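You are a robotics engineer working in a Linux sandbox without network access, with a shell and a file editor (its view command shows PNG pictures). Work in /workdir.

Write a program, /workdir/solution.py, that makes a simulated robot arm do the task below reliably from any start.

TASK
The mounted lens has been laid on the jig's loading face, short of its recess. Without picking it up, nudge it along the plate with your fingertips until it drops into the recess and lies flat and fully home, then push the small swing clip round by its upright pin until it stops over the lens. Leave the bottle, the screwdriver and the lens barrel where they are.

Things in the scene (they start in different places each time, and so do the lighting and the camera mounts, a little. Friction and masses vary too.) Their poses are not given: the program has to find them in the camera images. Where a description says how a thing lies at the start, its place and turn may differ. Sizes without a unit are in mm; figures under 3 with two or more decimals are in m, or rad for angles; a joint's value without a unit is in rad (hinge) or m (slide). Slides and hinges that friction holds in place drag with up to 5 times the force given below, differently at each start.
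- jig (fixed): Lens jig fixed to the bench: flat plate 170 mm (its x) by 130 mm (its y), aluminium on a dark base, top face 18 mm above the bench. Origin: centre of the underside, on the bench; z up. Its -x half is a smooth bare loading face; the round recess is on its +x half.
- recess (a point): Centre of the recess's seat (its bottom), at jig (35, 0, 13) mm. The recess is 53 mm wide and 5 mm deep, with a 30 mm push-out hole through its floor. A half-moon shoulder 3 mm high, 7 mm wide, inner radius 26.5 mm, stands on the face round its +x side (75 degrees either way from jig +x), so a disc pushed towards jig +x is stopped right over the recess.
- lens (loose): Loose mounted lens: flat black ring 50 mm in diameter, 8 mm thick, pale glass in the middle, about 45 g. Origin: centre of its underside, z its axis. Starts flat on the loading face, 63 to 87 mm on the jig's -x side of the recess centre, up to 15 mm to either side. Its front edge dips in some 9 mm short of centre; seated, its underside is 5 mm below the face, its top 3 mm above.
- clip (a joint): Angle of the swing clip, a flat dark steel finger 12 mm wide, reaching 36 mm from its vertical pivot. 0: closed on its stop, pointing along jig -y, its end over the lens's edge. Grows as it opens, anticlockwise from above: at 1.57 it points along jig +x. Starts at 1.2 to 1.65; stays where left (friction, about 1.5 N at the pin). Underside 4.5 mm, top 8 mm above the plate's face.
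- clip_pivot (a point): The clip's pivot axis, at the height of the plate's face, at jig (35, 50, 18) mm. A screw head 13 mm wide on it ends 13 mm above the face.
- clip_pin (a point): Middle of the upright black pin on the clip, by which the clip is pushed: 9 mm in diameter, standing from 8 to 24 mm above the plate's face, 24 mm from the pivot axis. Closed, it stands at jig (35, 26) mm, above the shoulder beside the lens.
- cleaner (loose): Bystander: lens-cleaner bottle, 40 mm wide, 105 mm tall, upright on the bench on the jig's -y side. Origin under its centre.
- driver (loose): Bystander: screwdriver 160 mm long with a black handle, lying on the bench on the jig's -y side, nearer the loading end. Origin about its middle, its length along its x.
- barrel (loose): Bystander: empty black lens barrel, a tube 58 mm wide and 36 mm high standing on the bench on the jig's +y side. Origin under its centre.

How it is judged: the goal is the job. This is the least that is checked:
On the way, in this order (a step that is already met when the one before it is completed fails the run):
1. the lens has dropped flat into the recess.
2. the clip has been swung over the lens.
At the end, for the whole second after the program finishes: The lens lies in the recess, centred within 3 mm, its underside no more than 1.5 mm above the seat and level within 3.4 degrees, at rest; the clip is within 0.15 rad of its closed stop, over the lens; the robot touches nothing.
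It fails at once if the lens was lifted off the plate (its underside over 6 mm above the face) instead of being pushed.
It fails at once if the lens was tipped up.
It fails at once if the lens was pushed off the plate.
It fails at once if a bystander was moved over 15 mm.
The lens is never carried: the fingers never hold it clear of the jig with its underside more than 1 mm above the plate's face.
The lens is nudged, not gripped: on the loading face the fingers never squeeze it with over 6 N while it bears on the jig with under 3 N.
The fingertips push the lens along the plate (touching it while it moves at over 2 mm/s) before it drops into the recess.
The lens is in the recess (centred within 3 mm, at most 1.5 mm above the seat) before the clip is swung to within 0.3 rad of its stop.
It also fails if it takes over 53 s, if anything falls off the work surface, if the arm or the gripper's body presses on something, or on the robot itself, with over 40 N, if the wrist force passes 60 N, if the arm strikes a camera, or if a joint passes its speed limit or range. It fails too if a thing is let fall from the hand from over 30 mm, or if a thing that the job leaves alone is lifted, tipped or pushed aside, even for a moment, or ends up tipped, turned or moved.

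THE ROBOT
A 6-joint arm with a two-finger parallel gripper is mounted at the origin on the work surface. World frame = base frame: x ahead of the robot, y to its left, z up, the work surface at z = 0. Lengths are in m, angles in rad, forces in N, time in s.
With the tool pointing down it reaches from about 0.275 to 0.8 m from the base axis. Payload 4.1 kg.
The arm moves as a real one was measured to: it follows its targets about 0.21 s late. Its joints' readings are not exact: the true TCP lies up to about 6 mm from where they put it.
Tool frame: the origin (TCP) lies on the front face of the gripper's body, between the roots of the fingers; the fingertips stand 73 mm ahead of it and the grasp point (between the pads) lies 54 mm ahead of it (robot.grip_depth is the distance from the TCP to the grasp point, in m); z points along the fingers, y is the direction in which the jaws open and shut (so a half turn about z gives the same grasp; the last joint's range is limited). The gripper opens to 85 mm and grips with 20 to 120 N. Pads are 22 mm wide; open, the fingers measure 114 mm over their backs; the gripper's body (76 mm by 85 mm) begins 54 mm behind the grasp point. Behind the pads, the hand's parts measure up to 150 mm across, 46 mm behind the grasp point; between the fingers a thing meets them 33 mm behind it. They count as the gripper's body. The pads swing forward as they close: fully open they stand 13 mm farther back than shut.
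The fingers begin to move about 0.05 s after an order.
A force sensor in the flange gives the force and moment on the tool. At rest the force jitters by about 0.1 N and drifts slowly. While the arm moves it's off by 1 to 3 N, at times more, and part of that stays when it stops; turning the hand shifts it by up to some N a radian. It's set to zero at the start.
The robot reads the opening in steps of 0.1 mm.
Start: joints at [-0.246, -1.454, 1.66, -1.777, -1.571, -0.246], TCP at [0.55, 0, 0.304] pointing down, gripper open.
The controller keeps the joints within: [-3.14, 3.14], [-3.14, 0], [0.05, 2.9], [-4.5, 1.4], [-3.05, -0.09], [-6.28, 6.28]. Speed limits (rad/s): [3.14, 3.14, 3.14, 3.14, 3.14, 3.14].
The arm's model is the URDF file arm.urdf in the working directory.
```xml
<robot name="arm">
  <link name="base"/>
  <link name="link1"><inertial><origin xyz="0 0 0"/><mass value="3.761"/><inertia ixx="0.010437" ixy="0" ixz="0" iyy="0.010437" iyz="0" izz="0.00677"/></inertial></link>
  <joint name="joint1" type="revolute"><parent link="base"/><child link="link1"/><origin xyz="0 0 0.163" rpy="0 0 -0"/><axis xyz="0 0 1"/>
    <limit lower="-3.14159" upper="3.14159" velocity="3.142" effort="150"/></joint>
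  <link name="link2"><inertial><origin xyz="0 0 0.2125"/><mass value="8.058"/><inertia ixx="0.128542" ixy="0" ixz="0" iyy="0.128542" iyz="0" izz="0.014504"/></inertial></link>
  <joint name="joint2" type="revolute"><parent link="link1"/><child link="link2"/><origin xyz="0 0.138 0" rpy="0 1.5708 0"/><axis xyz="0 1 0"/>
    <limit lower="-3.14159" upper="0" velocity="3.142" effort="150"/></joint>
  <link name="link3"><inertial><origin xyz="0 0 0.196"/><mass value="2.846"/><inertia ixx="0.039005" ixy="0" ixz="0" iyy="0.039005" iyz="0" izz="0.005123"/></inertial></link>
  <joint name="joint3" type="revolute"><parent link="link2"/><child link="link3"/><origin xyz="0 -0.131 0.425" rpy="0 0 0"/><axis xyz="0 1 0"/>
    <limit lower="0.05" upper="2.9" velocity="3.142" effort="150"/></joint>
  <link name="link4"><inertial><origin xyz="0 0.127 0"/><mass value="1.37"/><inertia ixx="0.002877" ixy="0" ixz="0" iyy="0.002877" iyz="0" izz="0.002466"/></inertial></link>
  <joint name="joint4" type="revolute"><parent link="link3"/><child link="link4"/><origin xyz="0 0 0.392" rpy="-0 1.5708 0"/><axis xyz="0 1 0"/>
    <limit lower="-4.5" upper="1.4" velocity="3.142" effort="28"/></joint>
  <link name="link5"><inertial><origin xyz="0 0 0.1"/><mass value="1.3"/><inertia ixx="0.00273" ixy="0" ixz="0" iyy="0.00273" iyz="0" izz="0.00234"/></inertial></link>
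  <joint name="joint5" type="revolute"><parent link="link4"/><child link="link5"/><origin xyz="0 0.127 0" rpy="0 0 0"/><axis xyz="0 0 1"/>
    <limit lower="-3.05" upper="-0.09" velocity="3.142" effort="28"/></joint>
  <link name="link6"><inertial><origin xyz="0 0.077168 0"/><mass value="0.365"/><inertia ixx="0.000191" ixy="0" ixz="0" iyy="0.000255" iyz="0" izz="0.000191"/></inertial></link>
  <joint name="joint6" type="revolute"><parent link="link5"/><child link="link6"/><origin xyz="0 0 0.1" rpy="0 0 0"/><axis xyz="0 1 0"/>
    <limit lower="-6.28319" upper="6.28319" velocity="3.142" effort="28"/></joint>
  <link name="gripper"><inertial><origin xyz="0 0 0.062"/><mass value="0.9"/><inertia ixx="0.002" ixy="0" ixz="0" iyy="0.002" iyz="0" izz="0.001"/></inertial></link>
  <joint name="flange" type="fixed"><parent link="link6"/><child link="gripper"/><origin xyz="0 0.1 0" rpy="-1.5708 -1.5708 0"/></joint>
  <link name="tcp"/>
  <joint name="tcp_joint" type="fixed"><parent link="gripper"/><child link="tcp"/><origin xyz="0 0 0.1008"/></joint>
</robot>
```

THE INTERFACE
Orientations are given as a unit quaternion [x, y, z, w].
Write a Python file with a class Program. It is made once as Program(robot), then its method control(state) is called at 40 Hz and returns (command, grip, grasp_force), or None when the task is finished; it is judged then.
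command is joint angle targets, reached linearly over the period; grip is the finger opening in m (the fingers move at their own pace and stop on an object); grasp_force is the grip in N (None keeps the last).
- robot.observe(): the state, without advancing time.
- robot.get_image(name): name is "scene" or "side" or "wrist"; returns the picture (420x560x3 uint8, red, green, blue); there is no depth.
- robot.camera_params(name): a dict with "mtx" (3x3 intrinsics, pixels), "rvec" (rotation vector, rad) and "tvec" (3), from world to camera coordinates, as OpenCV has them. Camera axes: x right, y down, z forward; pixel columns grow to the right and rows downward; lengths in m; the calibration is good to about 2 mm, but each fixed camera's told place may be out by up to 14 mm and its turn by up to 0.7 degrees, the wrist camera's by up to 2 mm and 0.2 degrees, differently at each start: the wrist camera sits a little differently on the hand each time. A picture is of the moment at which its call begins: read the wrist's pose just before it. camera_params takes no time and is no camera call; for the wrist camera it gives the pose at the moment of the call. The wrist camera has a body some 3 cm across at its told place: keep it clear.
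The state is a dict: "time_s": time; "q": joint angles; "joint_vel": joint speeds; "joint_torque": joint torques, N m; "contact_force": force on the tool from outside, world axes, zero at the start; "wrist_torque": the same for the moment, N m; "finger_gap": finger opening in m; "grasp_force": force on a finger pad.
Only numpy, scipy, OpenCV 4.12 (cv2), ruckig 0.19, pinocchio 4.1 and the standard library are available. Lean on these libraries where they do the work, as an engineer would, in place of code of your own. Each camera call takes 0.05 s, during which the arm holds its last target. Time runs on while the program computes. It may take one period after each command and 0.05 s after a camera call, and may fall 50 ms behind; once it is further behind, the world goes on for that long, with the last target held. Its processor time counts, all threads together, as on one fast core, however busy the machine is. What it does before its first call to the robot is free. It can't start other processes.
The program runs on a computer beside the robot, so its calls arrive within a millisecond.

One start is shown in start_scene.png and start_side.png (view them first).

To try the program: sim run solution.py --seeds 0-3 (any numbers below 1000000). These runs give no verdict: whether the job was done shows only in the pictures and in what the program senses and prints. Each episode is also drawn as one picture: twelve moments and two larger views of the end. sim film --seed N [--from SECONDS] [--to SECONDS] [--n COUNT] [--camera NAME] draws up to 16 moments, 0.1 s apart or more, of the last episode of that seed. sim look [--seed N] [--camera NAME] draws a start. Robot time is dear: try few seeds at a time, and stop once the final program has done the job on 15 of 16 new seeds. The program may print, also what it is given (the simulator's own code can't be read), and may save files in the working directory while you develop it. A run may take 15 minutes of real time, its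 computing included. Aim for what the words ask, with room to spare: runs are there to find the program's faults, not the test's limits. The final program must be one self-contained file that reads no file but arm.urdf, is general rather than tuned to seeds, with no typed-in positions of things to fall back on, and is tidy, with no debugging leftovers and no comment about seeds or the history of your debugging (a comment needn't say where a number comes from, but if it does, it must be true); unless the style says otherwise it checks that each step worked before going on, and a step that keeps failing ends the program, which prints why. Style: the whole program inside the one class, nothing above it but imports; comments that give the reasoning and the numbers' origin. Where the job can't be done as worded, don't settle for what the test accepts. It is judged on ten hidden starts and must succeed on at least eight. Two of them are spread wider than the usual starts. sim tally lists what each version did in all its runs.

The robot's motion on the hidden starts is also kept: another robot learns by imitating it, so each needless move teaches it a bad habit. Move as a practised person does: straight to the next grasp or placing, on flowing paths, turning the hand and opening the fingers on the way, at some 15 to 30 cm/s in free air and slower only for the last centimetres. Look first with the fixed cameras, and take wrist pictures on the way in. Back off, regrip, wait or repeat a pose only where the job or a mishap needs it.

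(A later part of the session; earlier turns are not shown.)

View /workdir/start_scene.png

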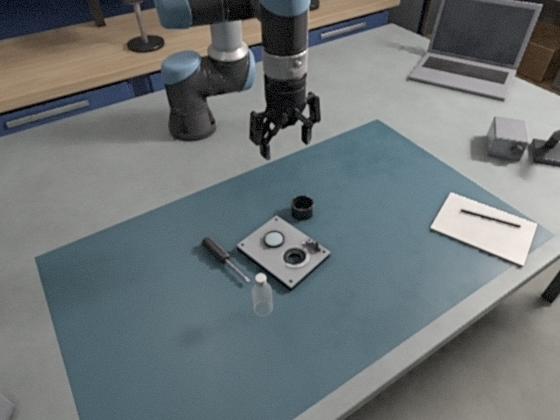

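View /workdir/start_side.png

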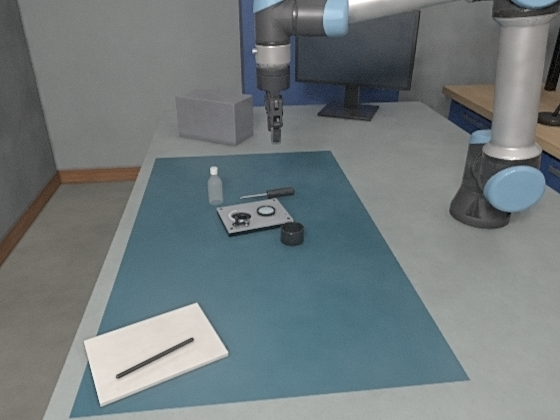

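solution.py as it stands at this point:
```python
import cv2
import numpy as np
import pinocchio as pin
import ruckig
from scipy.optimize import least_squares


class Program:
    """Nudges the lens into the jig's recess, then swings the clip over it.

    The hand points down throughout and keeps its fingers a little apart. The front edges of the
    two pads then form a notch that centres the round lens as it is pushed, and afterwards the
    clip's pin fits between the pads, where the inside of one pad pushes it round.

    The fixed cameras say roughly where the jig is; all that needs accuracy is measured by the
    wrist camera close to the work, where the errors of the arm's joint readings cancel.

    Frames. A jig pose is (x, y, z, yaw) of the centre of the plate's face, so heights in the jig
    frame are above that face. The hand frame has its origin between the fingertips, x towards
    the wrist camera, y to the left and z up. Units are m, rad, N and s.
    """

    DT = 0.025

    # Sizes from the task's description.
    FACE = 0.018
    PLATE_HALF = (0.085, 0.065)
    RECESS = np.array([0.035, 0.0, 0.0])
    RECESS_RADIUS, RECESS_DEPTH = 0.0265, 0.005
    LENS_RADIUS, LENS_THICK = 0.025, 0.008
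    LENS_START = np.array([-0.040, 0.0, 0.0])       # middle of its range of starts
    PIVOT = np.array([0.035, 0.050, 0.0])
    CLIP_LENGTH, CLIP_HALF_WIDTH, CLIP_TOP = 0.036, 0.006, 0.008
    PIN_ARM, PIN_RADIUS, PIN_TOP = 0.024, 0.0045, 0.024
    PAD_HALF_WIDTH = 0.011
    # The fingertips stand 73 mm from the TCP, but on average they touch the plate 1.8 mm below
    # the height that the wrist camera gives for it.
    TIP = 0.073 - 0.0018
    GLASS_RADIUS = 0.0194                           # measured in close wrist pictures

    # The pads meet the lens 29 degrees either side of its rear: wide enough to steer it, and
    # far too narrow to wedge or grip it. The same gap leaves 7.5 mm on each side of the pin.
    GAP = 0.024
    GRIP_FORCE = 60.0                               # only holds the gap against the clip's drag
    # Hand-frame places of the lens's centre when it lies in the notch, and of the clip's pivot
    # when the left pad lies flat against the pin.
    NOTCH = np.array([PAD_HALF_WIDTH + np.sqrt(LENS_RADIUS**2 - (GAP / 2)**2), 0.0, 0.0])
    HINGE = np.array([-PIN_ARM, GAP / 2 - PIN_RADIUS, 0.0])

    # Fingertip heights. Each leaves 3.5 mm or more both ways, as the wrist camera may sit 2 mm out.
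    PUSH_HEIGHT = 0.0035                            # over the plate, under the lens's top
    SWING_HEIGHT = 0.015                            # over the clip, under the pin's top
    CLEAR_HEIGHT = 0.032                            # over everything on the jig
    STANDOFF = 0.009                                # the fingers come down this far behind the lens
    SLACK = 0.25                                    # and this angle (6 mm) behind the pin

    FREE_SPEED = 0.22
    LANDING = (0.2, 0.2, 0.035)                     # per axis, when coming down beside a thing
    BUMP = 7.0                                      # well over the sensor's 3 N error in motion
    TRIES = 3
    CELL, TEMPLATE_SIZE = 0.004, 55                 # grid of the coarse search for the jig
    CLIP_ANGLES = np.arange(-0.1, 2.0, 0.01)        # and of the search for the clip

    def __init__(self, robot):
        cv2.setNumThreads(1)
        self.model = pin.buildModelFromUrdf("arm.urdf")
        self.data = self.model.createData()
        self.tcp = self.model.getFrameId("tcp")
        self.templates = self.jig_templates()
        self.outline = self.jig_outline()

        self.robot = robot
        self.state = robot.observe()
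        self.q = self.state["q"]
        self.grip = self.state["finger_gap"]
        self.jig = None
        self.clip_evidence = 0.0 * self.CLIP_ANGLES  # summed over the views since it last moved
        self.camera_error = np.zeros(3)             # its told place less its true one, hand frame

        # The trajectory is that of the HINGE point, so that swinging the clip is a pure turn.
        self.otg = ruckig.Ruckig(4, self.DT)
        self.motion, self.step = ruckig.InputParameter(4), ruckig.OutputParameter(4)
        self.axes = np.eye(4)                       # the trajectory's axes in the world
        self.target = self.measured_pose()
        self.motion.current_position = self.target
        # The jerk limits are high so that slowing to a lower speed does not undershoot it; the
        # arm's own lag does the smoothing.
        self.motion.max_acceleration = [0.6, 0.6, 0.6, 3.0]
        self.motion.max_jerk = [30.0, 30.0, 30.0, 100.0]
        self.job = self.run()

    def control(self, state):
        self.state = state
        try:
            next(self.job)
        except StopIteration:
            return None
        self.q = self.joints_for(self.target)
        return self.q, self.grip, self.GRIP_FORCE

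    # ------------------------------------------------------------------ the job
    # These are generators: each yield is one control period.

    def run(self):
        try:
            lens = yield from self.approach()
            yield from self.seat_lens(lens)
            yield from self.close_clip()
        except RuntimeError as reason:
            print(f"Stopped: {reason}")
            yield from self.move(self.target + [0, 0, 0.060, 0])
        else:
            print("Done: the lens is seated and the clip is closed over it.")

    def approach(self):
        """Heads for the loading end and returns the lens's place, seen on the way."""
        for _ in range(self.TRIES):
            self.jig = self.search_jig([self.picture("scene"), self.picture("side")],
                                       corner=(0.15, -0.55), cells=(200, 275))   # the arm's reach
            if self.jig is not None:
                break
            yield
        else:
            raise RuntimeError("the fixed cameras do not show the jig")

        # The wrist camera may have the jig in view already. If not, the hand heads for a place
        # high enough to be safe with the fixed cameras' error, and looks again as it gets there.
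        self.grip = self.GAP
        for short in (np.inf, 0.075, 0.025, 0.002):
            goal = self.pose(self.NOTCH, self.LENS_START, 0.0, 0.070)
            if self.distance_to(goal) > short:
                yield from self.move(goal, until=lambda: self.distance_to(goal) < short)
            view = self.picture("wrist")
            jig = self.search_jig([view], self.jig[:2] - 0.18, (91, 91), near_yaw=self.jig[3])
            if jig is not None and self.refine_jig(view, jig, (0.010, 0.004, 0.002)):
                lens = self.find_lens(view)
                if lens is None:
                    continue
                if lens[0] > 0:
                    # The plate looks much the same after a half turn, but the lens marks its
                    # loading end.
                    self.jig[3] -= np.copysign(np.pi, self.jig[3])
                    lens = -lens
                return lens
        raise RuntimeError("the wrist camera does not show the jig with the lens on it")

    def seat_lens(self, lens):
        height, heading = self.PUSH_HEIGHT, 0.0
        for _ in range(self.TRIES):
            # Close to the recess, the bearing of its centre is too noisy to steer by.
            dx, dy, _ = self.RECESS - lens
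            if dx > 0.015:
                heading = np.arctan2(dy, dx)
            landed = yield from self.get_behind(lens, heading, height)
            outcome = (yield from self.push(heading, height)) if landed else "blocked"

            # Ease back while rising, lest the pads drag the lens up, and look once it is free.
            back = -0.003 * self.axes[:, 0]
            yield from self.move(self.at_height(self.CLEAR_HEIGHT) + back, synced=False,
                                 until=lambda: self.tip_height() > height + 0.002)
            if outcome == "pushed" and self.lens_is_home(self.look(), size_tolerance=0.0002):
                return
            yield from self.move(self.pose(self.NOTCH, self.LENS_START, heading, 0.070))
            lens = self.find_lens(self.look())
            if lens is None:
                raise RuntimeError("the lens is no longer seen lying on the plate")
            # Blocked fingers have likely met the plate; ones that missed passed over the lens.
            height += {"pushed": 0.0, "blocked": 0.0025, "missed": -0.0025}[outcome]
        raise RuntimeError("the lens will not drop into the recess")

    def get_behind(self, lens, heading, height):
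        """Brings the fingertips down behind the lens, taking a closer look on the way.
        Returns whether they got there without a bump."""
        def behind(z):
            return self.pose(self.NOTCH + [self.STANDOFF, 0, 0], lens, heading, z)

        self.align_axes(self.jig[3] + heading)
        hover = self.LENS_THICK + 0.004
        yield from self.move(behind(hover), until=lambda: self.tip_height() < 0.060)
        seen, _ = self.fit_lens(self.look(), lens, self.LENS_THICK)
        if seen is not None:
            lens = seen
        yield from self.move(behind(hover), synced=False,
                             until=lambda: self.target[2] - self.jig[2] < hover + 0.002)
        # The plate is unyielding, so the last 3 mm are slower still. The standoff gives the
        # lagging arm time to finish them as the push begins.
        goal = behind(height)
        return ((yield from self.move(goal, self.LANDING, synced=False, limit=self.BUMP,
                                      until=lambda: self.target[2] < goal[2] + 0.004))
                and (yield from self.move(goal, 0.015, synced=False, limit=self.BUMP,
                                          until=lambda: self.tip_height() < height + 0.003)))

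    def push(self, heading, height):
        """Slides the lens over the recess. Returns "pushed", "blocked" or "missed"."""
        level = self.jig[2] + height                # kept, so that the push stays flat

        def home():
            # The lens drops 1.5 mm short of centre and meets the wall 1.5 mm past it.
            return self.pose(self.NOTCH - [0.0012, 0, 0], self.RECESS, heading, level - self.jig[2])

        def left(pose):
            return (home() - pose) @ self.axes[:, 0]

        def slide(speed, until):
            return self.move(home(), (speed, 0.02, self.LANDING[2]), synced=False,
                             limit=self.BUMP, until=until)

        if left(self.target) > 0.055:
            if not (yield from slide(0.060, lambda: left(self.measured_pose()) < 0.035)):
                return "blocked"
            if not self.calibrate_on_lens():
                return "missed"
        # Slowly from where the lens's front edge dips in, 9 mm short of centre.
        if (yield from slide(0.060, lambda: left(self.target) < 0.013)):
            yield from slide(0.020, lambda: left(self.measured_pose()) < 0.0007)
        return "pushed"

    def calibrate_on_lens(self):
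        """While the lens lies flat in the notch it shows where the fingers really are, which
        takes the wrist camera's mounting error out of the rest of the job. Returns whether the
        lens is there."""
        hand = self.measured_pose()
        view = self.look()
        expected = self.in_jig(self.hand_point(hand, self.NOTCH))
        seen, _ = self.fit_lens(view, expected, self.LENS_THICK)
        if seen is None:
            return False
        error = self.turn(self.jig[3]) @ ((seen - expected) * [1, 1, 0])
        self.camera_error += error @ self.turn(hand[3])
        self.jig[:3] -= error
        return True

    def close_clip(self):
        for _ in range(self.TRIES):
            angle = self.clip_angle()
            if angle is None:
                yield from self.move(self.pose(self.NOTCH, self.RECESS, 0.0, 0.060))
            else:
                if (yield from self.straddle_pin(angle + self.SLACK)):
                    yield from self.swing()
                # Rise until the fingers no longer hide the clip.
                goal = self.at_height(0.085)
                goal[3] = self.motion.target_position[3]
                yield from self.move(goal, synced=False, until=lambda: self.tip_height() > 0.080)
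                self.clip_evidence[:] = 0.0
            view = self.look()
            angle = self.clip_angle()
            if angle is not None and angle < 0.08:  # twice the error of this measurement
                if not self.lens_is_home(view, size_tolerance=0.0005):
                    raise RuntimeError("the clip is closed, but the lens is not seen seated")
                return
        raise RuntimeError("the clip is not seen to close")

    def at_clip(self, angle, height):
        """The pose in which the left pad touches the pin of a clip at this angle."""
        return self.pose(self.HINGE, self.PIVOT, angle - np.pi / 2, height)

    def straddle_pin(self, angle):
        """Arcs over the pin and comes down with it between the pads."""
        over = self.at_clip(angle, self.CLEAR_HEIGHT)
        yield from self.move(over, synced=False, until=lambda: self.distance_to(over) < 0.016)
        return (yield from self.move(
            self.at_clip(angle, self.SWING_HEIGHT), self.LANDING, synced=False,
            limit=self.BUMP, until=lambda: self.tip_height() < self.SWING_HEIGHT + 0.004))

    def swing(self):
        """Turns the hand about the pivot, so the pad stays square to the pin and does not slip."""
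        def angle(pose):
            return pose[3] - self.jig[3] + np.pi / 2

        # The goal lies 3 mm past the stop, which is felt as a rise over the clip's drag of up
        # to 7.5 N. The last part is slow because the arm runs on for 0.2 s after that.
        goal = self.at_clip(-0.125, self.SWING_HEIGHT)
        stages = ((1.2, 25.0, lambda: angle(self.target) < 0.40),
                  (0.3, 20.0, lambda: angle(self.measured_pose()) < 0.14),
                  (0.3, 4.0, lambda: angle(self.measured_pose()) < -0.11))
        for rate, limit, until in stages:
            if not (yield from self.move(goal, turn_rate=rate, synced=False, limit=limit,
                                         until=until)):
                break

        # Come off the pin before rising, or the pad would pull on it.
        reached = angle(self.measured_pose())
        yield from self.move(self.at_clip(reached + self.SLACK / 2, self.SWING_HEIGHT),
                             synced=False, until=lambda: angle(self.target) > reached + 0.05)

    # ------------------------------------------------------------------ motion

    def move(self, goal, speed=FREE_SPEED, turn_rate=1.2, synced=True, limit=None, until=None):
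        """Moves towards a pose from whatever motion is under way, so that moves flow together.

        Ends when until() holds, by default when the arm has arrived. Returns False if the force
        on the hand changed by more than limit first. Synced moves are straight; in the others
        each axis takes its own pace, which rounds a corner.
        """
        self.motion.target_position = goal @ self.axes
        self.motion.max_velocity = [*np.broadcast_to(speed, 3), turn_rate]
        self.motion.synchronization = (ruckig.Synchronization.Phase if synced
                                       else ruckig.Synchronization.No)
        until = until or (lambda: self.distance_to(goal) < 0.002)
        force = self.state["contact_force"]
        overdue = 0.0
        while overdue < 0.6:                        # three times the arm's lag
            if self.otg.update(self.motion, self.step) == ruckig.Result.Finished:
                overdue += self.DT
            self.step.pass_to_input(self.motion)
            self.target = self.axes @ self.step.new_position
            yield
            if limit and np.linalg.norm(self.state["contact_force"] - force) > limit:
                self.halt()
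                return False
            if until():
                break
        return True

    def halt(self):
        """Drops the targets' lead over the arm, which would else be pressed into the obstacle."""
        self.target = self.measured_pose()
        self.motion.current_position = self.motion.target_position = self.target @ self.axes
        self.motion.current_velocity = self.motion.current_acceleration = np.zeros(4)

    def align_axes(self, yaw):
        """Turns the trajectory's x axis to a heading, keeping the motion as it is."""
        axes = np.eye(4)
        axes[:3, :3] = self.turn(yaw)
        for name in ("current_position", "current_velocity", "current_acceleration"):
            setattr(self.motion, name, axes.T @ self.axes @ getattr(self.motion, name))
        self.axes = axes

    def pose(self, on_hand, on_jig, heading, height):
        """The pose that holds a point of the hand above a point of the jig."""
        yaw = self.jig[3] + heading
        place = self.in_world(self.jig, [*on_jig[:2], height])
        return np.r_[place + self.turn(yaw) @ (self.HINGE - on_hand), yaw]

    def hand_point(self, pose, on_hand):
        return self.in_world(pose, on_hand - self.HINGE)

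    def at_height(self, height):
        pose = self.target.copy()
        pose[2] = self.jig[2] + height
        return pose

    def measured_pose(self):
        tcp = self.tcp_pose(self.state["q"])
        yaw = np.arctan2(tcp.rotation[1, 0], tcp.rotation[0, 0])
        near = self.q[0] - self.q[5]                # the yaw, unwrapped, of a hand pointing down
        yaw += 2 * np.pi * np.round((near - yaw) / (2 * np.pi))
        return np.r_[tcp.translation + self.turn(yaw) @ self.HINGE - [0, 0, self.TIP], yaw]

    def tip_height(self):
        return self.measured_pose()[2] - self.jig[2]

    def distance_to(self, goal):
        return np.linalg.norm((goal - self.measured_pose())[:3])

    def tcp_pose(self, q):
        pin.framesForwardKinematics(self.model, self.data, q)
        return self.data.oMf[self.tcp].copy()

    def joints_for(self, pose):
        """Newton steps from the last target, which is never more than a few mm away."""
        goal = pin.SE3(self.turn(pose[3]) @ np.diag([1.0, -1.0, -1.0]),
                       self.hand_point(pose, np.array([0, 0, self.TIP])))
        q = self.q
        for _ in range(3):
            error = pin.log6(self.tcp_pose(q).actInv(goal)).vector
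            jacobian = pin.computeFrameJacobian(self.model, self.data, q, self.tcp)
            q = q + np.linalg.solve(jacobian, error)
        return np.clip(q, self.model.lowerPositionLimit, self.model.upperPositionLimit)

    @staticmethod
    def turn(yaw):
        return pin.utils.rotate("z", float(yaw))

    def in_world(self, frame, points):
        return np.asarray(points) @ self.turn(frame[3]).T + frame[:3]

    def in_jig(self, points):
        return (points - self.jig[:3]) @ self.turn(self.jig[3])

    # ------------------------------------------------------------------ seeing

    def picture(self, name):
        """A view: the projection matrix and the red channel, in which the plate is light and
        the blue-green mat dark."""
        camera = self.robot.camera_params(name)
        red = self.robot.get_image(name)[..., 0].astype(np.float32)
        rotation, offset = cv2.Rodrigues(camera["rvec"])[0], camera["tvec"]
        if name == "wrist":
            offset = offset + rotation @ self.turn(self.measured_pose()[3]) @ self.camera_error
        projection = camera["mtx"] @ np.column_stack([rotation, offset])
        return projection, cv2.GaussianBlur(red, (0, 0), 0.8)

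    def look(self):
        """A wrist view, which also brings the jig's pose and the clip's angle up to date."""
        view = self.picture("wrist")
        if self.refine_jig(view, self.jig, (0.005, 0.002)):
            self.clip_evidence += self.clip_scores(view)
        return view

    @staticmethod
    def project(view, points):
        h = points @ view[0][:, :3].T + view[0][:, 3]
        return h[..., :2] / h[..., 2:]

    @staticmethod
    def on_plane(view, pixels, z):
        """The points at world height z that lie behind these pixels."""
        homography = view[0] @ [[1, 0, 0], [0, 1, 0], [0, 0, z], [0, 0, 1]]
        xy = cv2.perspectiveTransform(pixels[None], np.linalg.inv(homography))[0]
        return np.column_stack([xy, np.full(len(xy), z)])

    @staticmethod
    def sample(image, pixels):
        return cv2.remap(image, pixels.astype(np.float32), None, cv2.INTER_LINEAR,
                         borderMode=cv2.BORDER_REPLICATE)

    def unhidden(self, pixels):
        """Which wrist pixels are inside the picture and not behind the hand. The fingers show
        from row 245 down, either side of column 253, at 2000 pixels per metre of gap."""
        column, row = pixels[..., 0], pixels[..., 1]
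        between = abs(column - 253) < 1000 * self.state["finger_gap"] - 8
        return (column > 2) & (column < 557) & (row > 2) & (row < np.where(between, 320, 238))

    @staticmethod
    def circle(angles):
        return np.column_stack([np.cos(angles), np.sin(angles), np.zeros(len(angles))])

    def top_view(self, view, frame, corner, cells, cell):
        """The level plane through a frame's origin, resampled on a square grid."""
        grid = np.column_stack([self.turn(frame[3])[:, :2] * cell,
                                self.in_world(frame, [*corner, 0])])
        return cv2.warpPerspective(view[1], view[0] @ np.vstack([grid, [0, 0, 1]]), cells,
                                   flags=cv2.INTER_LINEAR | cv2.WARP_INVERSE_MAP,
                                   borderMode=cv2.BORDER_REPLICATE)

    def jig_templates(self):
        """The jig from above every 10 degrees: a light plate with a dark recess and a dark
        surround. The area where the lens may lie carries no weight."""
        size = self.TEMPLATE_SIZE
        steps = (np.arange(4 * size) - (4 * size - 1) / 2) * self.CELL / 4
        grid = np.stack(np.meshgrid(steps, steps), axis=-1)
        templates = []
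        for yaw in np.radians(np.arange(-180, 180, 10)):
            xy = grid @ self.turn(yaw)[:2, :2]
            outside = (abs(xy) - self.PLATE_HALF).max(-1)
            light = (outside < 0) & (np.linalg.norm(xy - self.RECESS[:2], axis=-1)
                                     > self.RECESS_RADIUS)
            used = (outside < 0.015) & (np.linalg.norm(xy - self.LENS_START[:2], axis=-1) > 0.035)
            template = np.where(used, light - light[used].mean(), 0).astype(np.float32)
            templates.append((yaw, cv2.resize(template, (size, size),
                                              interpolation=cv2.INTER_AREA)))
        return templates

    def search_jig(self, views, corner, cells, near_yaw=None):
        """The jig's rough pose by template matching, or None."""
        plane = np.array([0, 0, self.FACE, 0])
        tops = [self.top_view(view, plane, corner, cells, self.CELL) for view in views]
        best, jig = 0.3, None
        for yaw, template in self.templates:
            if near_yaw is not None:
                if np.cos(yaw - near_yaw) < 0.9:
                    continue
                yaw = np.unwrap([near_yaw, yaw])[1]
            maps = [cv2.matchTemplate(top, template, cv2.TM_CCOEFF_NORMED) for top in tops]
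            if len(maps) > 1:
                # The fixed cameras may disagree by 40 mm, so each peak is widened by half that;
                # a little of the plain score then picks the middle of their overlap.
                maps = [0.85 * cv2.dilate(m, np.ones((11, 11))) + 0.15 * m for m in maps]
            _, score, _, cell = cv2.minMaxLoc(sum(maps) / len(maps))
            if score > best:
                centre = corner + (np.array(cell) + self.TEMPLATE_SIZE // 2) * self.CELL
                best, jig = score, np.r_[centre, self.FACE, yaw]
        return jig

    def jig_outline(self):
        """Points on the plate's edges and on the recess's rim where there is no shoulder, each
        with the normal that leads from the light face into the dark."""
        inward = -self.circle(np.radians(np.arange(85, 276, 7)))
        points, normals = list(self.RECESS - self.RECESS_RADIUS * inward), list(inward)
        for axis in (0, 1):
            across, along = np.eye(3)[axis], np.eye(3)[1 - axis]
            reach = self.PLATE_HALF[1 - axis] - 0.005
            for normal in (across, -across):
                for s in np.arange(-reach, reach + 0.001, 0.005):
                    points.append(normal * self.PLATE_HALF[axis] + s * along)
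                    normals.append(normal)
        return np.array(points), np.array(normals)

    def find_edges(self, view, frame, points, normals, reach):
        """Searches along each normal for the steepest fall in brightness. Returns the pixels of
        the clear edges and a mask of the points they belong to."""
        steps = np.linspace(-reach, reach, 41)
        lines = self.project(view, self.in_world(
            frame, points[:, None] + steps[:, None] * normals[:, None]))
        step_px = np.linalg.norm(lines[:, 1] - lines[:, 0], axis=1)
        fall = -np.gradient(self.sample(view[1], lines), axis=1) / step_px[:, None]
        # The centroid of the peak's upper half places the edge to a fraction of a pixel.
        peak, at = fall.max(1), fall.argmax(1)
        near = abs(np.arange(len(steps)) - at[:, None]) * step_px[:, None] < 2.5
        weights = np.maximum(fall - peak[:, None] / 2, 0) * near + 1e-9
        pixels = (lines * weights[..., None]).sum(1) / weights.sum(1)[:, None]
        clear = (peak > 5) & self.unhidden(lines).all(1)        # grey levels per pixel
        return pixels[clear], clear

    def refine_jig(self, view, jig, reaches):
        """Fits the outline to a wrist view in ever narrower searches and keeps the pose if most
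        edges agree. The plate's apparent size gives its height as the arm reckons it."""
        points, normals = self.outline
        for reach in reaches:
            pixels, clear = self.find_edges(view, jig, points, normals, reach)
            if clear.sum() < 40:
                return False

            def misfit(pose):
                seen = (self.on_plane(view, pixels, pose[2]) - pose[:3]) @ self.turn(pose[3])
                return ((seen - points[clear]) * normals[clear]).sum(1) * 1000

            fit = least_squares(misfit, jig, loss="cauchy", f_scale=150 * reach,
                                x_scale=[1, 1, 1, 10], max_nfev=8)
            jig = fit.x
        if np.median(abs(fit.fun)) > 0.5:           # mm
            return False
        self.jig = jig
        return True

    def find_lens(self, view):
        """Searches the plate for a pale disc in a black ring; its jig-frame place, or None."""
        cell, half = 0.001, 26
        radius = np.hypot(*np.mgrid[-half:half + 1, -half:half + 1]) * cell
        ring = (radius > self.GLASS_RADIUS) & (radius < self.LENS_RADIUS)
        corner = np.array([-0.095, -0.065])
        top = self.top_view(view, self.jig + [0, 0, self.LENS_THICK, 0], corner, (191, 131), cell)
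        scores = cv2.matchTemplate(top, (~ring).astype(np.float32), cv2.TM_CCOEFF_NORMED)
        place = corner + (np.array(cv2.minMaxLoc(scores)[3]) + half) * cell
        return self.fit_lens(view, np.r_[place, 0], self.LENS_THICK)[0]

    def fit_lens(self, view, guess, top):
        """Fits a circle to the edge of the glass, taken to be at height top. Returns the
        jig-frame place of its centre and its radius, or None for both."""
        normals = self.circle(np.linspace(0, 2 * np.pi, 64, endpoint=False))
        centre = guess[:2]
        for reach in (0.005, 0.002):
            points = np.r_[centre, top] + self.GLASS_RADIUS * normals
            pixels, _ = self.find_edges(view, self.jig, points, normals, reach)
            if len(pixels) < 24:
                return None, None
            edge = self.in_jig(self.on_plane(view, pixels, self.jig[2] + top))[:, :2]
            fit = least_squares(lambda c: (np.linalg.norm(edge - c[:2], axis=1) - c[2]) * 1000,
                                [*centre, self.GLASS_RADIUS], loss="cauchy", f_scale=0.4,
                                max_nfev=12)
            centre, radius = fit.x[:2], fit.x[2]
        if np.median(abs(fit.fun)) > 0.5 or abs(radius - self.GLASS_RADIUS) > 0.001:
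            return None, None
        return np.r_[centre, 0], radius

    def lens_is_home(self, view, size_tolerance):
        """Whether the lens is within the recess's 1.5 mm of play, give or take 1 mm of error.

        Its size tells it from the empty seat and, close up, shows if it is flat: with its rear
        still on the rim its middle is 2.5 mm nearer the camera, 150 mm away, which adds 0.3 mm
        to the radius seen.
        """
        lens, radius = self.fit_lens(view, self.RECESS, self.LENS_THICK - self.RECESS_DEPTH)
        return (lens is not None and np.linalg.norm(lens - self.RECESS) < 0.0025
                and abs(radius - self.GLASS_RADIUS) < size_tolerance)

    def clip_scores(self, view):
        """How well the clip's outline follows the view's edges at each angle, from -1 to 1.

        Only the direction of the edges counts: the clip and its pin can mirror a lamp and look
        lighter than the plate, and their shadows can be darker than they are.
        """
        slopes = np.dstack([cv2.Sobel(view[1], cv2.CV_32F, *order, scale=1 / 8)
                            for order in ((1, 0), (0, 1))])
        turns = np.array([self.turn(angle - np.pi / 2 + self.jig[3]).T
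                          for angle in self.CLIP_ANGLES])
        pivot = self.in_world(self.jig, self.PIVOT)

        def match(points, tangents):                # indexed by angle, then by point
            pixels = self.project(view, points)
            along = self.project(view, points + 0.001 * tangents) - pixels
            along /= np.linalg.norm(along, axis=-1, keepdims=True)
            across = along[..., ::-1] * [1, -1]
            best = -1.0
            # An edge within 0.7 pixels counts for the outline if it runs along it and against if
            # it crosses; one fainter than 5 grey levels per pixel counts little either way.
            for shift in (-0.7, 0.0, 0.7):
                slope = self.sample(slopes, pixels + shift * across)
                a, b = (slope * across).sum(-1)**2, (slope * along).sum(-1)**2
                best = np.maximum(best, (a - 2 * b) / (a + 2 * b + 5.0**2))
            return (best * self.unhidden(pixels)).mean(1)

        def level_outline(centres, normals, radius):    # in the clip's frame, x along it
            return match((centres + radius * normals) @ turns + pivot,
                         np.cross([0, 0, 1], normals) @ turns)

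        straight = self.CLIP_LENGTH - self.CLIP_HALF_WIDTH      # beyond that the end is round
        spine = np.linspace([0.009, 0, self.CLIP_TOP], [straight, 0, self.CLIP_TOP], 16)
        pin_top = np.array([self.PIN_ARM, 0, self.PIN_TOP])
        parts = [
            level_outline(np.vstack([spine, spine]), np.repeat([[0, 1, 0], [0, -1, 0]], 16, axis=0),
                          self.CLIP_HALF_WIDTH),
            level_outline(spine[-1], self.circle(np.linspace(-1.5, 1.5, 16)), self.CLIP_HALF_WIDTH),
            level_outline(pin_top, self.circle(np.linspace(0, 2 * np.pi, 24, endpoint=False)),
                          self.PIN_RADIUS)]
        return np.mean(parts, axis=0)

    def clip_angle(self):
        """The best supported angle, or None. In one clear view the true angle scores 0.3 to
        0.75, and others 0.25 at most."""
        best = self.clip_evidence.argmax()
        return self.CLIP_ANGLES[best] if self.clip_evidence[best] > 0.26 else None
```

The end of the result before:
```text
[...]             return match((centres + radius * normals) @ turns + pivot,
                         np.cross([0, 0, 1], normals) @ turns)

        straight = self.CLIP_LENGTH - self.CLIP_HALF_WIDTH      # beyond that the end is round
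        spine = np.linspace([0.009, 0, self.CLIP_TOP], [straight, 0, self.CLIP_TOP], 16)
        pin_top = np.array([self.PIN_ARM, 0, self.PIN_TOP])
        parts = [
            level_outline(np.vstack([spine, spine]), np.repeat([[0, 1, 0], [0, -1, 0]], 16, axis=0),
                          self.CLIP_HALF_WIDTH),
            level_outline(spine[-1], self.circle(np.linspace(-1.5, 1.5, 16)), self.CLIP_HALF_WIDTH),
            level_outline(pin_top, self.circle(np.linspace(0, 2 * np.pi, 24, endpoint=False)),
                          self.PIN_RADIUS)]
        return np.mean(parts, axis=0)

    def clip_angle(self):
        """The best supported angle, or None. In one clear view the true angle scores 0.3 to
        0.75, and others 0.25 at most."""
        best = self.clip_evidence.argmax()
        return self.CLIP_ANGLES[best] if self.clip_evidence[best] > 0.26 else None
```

```bash
cd /workdir; sim run solution.py --seeds 2000-2007
```

```text
seed 2000: ran (11.97 s)
  peaks (forces smoothed over 0.04 s; joint_speed as a share of its limit): {'wrist_N': 9.84, 'joint_speed': 0.39}
  printed:
    Done: the lens is seated and the clip is closed over it.
seed 2001: ran (10.0 s)
  peaks (forces smoothed over 0.04 s; joint_speed as a share of its limit): {'wrist_N': 8.54, 'joint_speed': 0.36}
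  printed:
    Done: the lens is seated and the clip is closed over it.
seed 2002: ran (10.62 s)
  peaks (forces smoothed over 0.04 s; joint_speed as a share of its limit): {'wrist_N': 13.27, 'joint_speed': 0.38}
  printed:
    Done: the lens is seated and the clip is closed over it.
seed 2003: ran (10.45 s)
  peaks (forces smoothed over 0.04 s; joint_speed as a share of its limit): {'wrist_N': 10.15, 'joint_speed': 0.37}
  printed:
    Done: the lens is seated and the clip is closed over it.
seed 2004: ran (10.3 s)
  peaks (forces smoothed over 0.04 s; joint_speed as a share of its limit): {'wrist_N': 8.71, 'joint_speed': 0.37}
  printed:
    Done: the lens is seated and the clip is closed over it.
seed 2005: ran (10.22 s)
  peaks (forces smoothed over 0.04 s; joint_speed as a share of its limit): {'wrist_N': 12.15, 'joint_speed': 0.37}
  printed:
    Done: the lens is seated and the clip is closed over it.
seed 2006: ran (10.5 s)
  peaks (forces smoothed over 0.04 s; joint_speed as a share of its limit): {'wrist_N': 13.18, 'joint_speed': 0.37}
  printed:
    Done: the lens is seated and the clip is closed over it.
seed 2007: ran (9.82 s)
  peaks (forces smoothed over 0.04 s; joint_speed as a share of its limit): {'wrist_N': 7.81, 'joint_speed': 0.37}
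  printed:
    Done: the lens is seated and the clip is closed over it.
seed 2000 drawn, picture: /workdir/pics/film_30_2000.png
seed 2001 drawn, picture: /workdir/pics/film_30_2001.png
seed 2002 drawn, picture: /workdir/pics/film_30_2002.png
seed 2003 drawn, picture: /workdir/pics/film_30_2003.png
seed 2004 drawn, picture: /workdir/pics/film_30_2004.png
seed 2005 drawn, picture: /workdir/pics/film_30_2005.png
seed 2006 drawn, picture: /workdir/pics/film_30_2006.png
seed 2007 drawn, picture: /workdir/pics/film_30_2007.png
8 run
```

View /workdir/pics/film_30_2000.png

```bash
cd /workdir; cat solution.py dev/logtail.py > dev/t.py; sim run dev/t.py --seeds 2000
```

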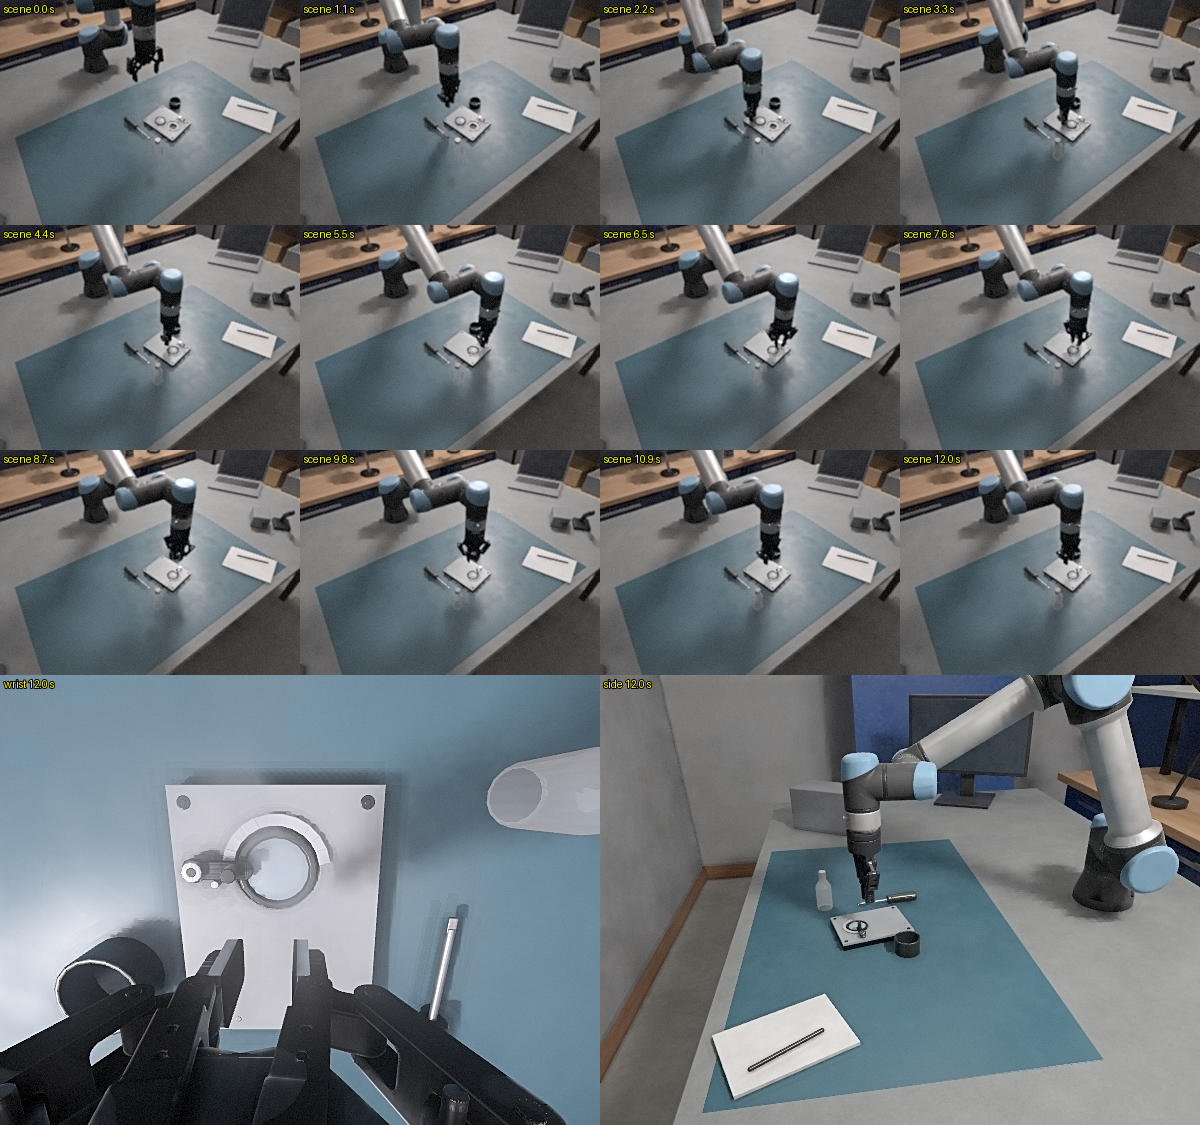

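```text
seed 2000: ran (11.97 s)
  peaks (forces smoothed over 0.04 s; joint_speed as a share of its limit): {'wrist_N': 9.84, 'joint_speed': 0.39}
  printed:
    0.00 jig True [623.7  53.6  24.4 219.3] tip 208.3
    0.00 lens (array([-21.8, -20.5]), 19.48) guess [-21. -21.]
    1.23 jig True [622.8  54.2  23.5 219. ] tip 59.7
    1.23 lens (array([-21.5, -20.4]), 19.5) guess [-21.8 -20.5]
    2.73 jig True [622.8  53.9  24.2 221.3] tip 2.8
    2.73 lens (array([  3. , -10.9]), 19.38) guess [  3.4 -11.3]
    4.03 jig True [623.4  53.4  24.5 219.2] tip 6.3
    4.03 lens (array([34.8,  0.1]), 19.38) guess [35.  0.]
    4.03 clip 1.44 score 0.87 next 0.23
    7.72 force stop [ 5.3  4.9 -2.2] yaw-rel 0.002
    8.75 jig True [624.8  54.   24.  217.5] tip 80.6
    8.75 clip None score 0.25 next 0.12
    8.75 clip None score 0.25 next 0.12
    10.62 jig True [623.8  53.5  24.7 219. ] tip 60.0
    10.62 clip 0.01 score 0.58 next 0.16
    10.62 lens (array([34.7, -0.1]), 19.43) guess [35.  0.]
    Done: the lens is seated and the clip is closed over it.
    10.62 camera_error [-0.2  0.5  0. ]
    data/run_20265184.pkl
seed 2000 drawn, picture: /workdir/pics/film_31_2000.png
1 run
```

```bash
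cd /workdir; python - <<'E'
s=open('solution.py').read()
a=s.index("    def clip_angle")
s=s[:a]+'''    def clip_angle(self):
        """The best supported angle, or None if it does not stand out. In a close view the true
        angle scores 0.25 or more, and about twice to five times as much as any other."""
        best = self.clip_evidence.argmax()
        angle = self.CLIP_ANGLES[best]
        rival = self.clip_evidence[abs(self.CLIP_ANGLES - angle) > 0.2].max()
        return angle if self.clip_evidence[best] > max(0.17, 1.5 * rival) else None
'''
s=s.replace("self.clip_evidence = 0.0 * self.CLIP_ANGLES  # summed over the views since it last moved","self.clip_evidence = np.zeros_like(self.CLIP_ANGLES)    # summed since it last moved")
s=s.replace("the last 3 mm are slower","the last 4 mm are slower")
open('solution.py','w').write(s)
E
sim run solution.py --seeds 3000-3015 | grep -v -e drawn -e printed
```

```text
seed 3000: ran (10.32 s)
  peaks (forces smoothed over 0.04 s; joint_speed as a share of its limit): {'wrist_N': 9.58, 'joint_speed': 0.37}
    Done: the lens is seated and the clip is closed over it.
seed 3001: ran (10.15 s)
  peaks (forces smoothed over 0.04 s; joint_speed as a share of its limit): {'wrist_N': 9.62, 'joint_speed': 0.37}
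    Done: the lens is seated and the clip is closed over it.
seed 3002: ran (10.37 s)
  peaks (forces smoothed over 0.04 s; joint_speed as a share of its limit): {'wrist_N': 9.79, 'joint_speed': 0.37}
    Done: the lens is seated and the clip is closed over it.
seed 3003: ran (10.47 s)
  peaks (forces smoothed over 0.04 s; joint_speed as a share of its limit): {'wrist_N': 9.0, 'joint_speed': 0.37}
    Done: the lens is seated and the clip is closed over it.
seed 3004: ran (10.27 s)
  peaks (forces smoothed over 0.04 s; joint_speed as a share of its limit): {'wrist_N': 11.17, 'joint_speed': 0.37}
    Done: the lens is seated and the clip is closed over it.
seed 3005: ran (9.95 s)
  peaks (forces smoothed over 0.04 s; joint_speed as a share of its limit): {'wrist_N': 10.31, 'joint_speed': 0.37}
    Done: the lens is seated and the clip is closed over it.
seed 3006: ran (10.02 s)
  peaks (forces smoothed over 0.04 s; joint_speed as a share of its limit): {'wrist_N': 9.29, 'joint_speed': 0.37}
    Done: the lens is seated and the clip is closed over it.
seed 3007: ran (10.0 s)
  peaks (forces smoothed over 0.04 s; joint_speed as a share of its limit): {'wrist_N': 10.67, 'joint_speed': 0.37}
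    Done: the lens is seated and the clip is closed over it.
seed 3008: ran (10.12 s)
  peaks (forces smoothed over 0.04 s; joint_speed as a share of its limit): {'wrist_N': 12.7, 'joint_speed': 0.36}
    Done: the lens is seated and the clip is closed over it.
seed 3009: ran (9.92 s)
  peaks (forces smoothed over 0.04 s; joint_speed as a share of its limit): {'wrist_N': 14.67, 'joint_speed': 0.38}
    Done: the lens is seated and the clip is closed over it.
seed 3010: ran (10.25 s)
  peaks (forces smoothed over 0.04 s; joint_speed as a share of its limit): {'wrist_N': 12.9, 'joint_speed': 0.37}
    Done: the lens is seated and the clip is closed over it.
seed 3011: ran (10.3 s)
  peaks (forces smoothed over 0.04 s; joint_speed as a share of its limit): {'wrist_N': 10.79, 'joint_speed': 0.37}
    Done: the lens is seated and the clip is closed over it.
seed 3012: ran (10.57 s)
  peaks (forces smoothed over 0.04 s; joint_speed as a share of its limit): {'wrist_N': 13.1, 'joint_speed': 0.36}
    Done: the lens is seated and the clip is closed over it.
seed 3013: ran (10.07 s)
  peaks (forces smoothed over 0.04 s; joint_speed as a share of its limit): {'wrist_N': 12.5, 'joint_speed': 0.38}
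    Done: the lens is seated and the clip is closed over it.
seed 3014: ran (11.05 s)
  peaks (forces smoothed over 0.04 s; joint_speed as a share of its limit): {'wrist_N': 10.33, 'joint_speed': 0.37}
    Done: the lens is seated and the clip is closed over it.
seed 3015: ran (10.0 s)
  peaks (forces smoothed over 0.04 s; joint_speed as a share of its limit): {'wrist_N': 9.83, 'joint_speed': 0.37}
    Done: the lens is seated and the clip is closed over it.
16 run
```

```bash
cd /workdir; python - <<'E'
import cv2,glob,numpy as np
F=[glob.glob(f'pics/film_*_{s}.png')[0] for s in range(3000,3016)]
I=[cv2.imread(f) for f in F]
W=[i[715:985,130:530] for i in I]
cv2.imwrite('/tmp/m.png',np.vstack([np.hstack(W[k:k+4]) for k in range(0,16,4)]))
P=[cv2.resize(np.hstack([i[60:190,70:230],i[510:640,970:1130]]),None,fx=1.5,fy=1.5,interpolation=cv2.INTER_CUBIC) for i in I]
cv2.imwrite('/tmp/m2.png',np.vstack([np.hstack(P[k:k+4]) for k in range(0,16,4)]))
print(F[14])
E
sim tally | tail -20
```

View /tmp/m.png

View /tmp/m2.png

```bash
cd /workdir; f=$(sim film --seed 3014 --from 0 --to 6 --n 16 --camera wrist | awk '{print $NF}' | tail -1); cp $f /tmp/m3.png
```

View /tmp/m3.png

```text
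pics/film_47_3014.png
version 1, dev/cap.py: 2 runs, on seeds 1-2; peak wrist force 0 N, highest fall 0 mm, largest shift of a thing to be left alone 0 mm
version 2, dev/probe.py: 3 runs, on seeds 1-3; peak wrist force 22 N, highest fall 0 mm, largest shift of a thing to be left alone 0 mm
version 3, dev/t.py: 1 runs, on seeds 1; peak wrist force 19 N, highest fall 0 mm, largest shift of a thing to be left alone 0 mm
version 4, dev/t.py: 6 runs, on seeds 4-9; peak wrist force 62 N, highest fall 0 mm, largest shift of a thing to be left alone 0 mm
version 5, dev/t.py: 6 runs, on seeds 4,108,119,122,128,132; peak wrist force 27 N, highest fall 0 mm, largest shift of a thing to be left alone 0 mm
version 6, dev/t1.py: 1 runs, on seeds 108; peak wrist force 14 N, highest fall 0 mm, largest shift of a thing to be left alone 0 mm
version 7, dev/t2.py: 1 runs, on seeds 122; peak wrist force 61 N, highest fall 0 mm, largest shift of a thing to be left alone 0 mm
version 8, dev/t1.py: 1 runs, on seeds 108; peak wrist force 16 N, highest fall 0 mm, largest shift of a thing to be left alone 0 mm
version 9, dev/t2.py: 1 runs, on seeds 122; peak wrist force 50 N, highest fall 0 mm, largest shift of a thing to be left alone 0 mm
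version 10, solution.py: 8 runs, on seeds 2000-2007; peak wrist force 13 N, highest fall 0 mm, largest shift of a thing to be left alone 0 mm
version 11, dev/t.py: 1 runs, on seeds 2000; peak wrist force 10 N, highest fall 0 mm, largest shift of a thing to be left alone 0 mm
version 12, solution.py as it stands: 16 runs, on seeds 3000-3015; peak wrist force 15 N, highest fall 0 mm, largest shift of a thing to be left alone 0 mm
```

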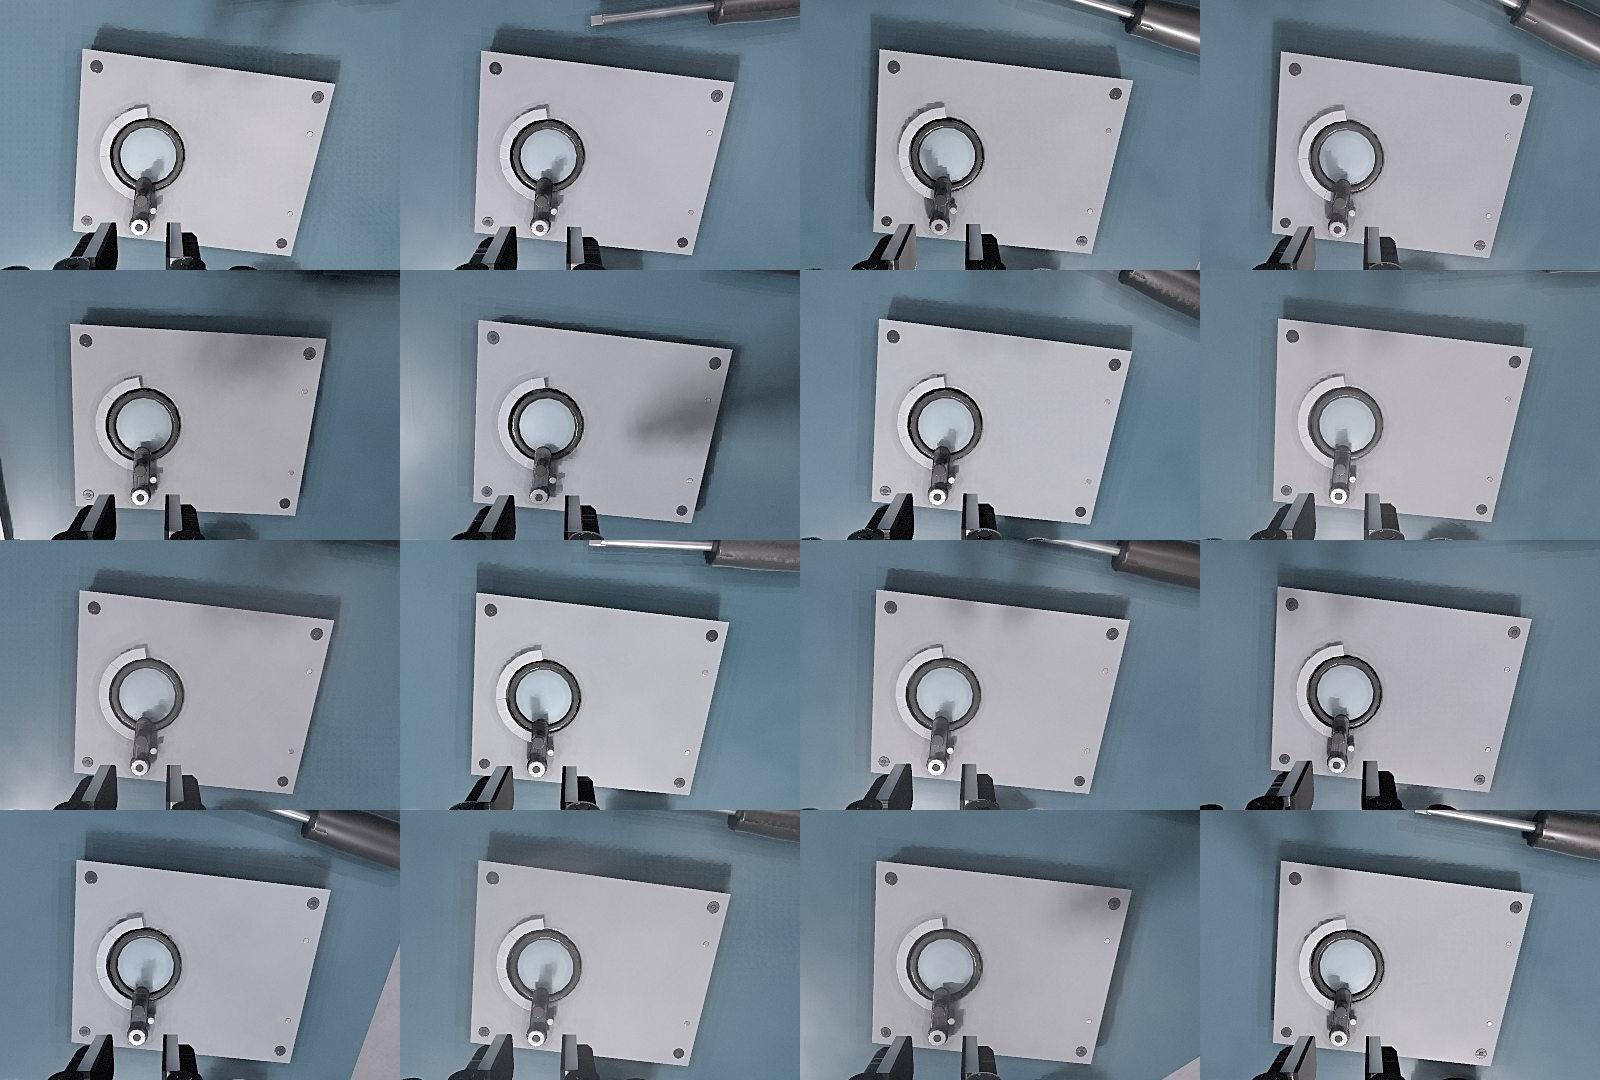

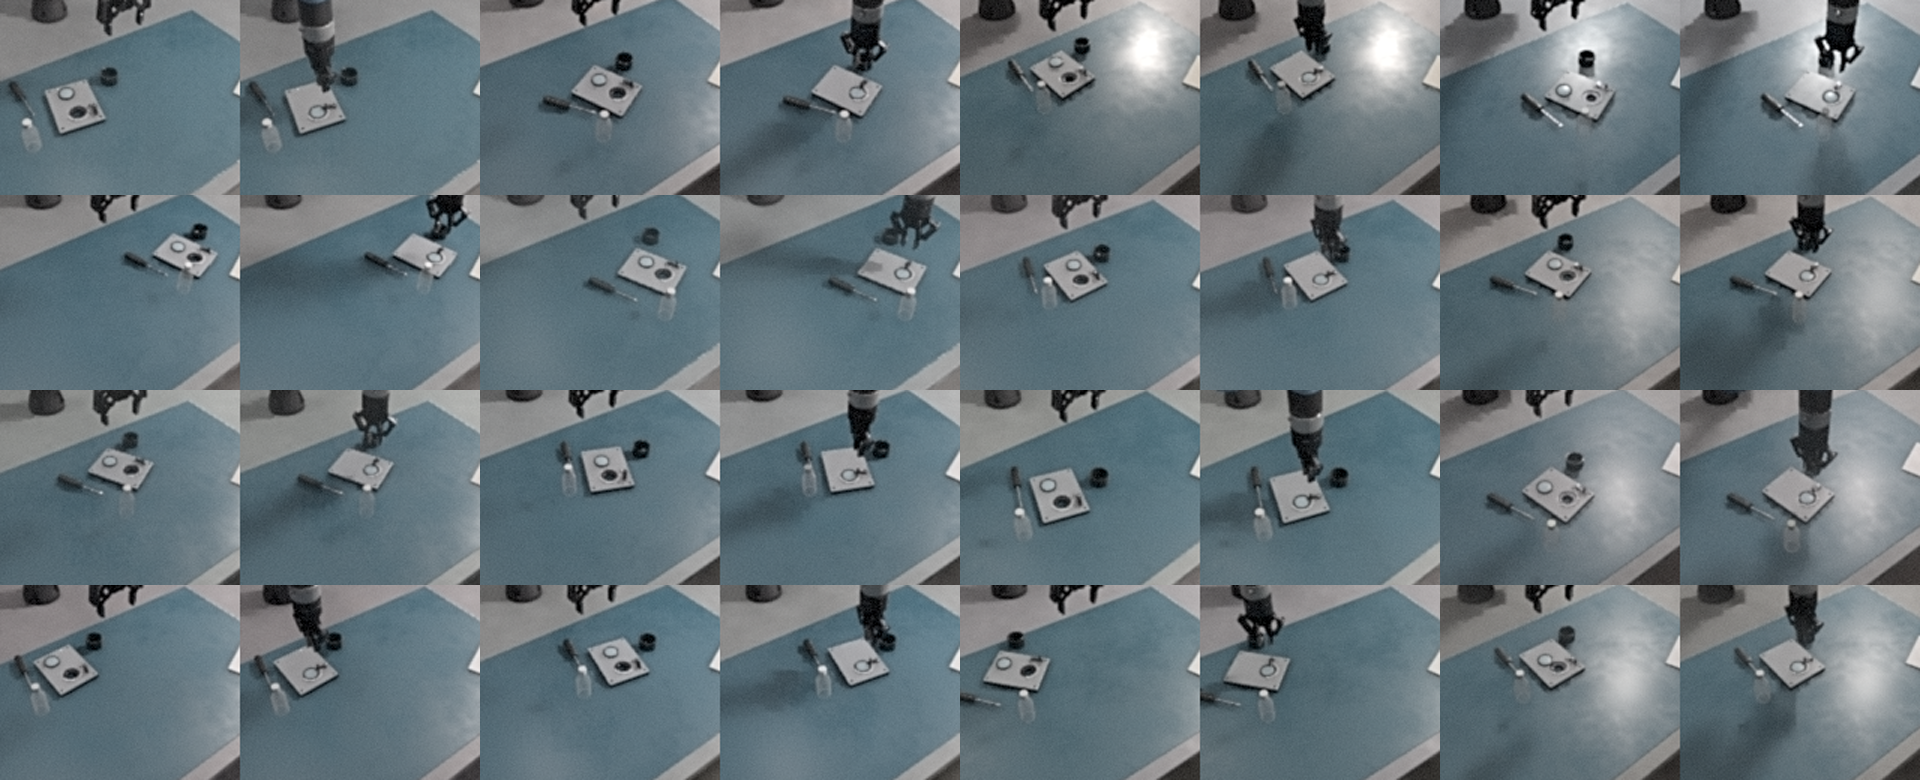

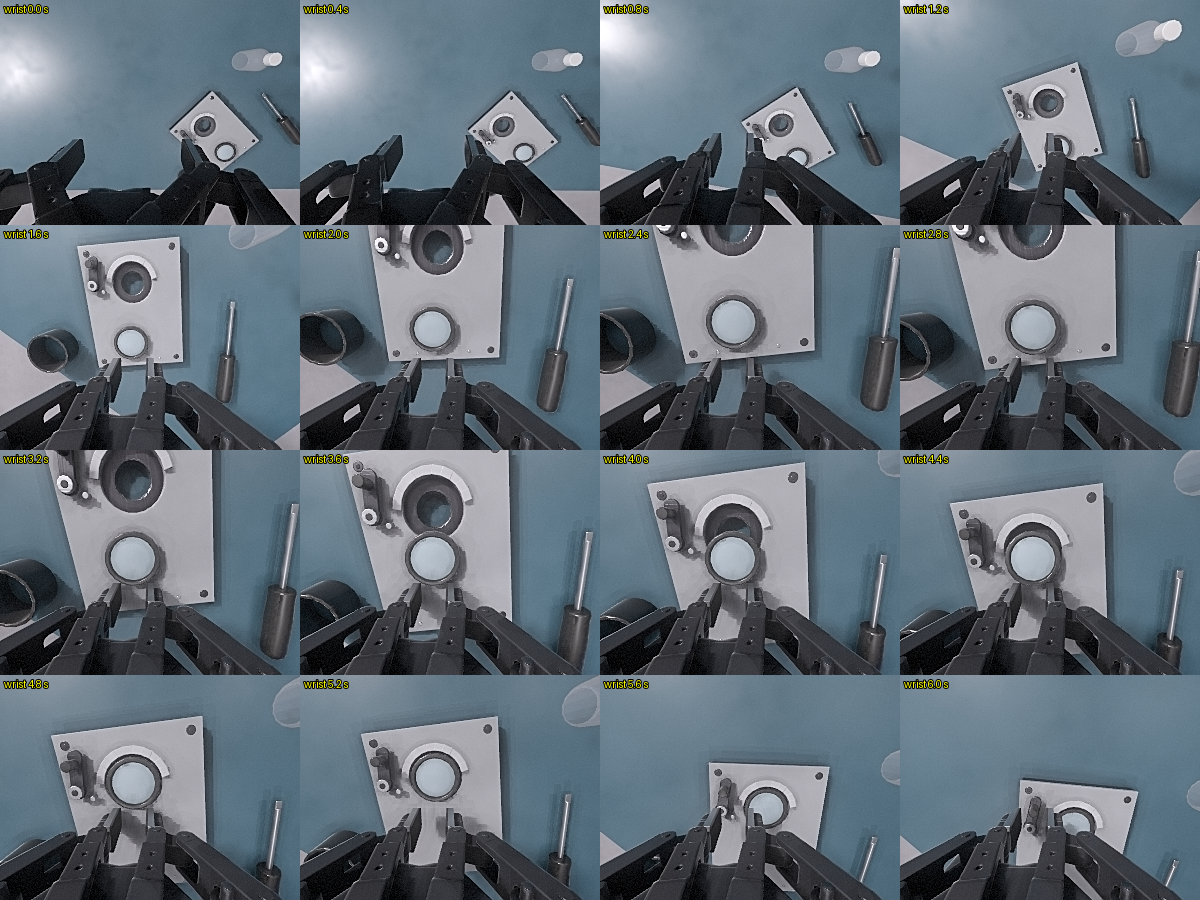

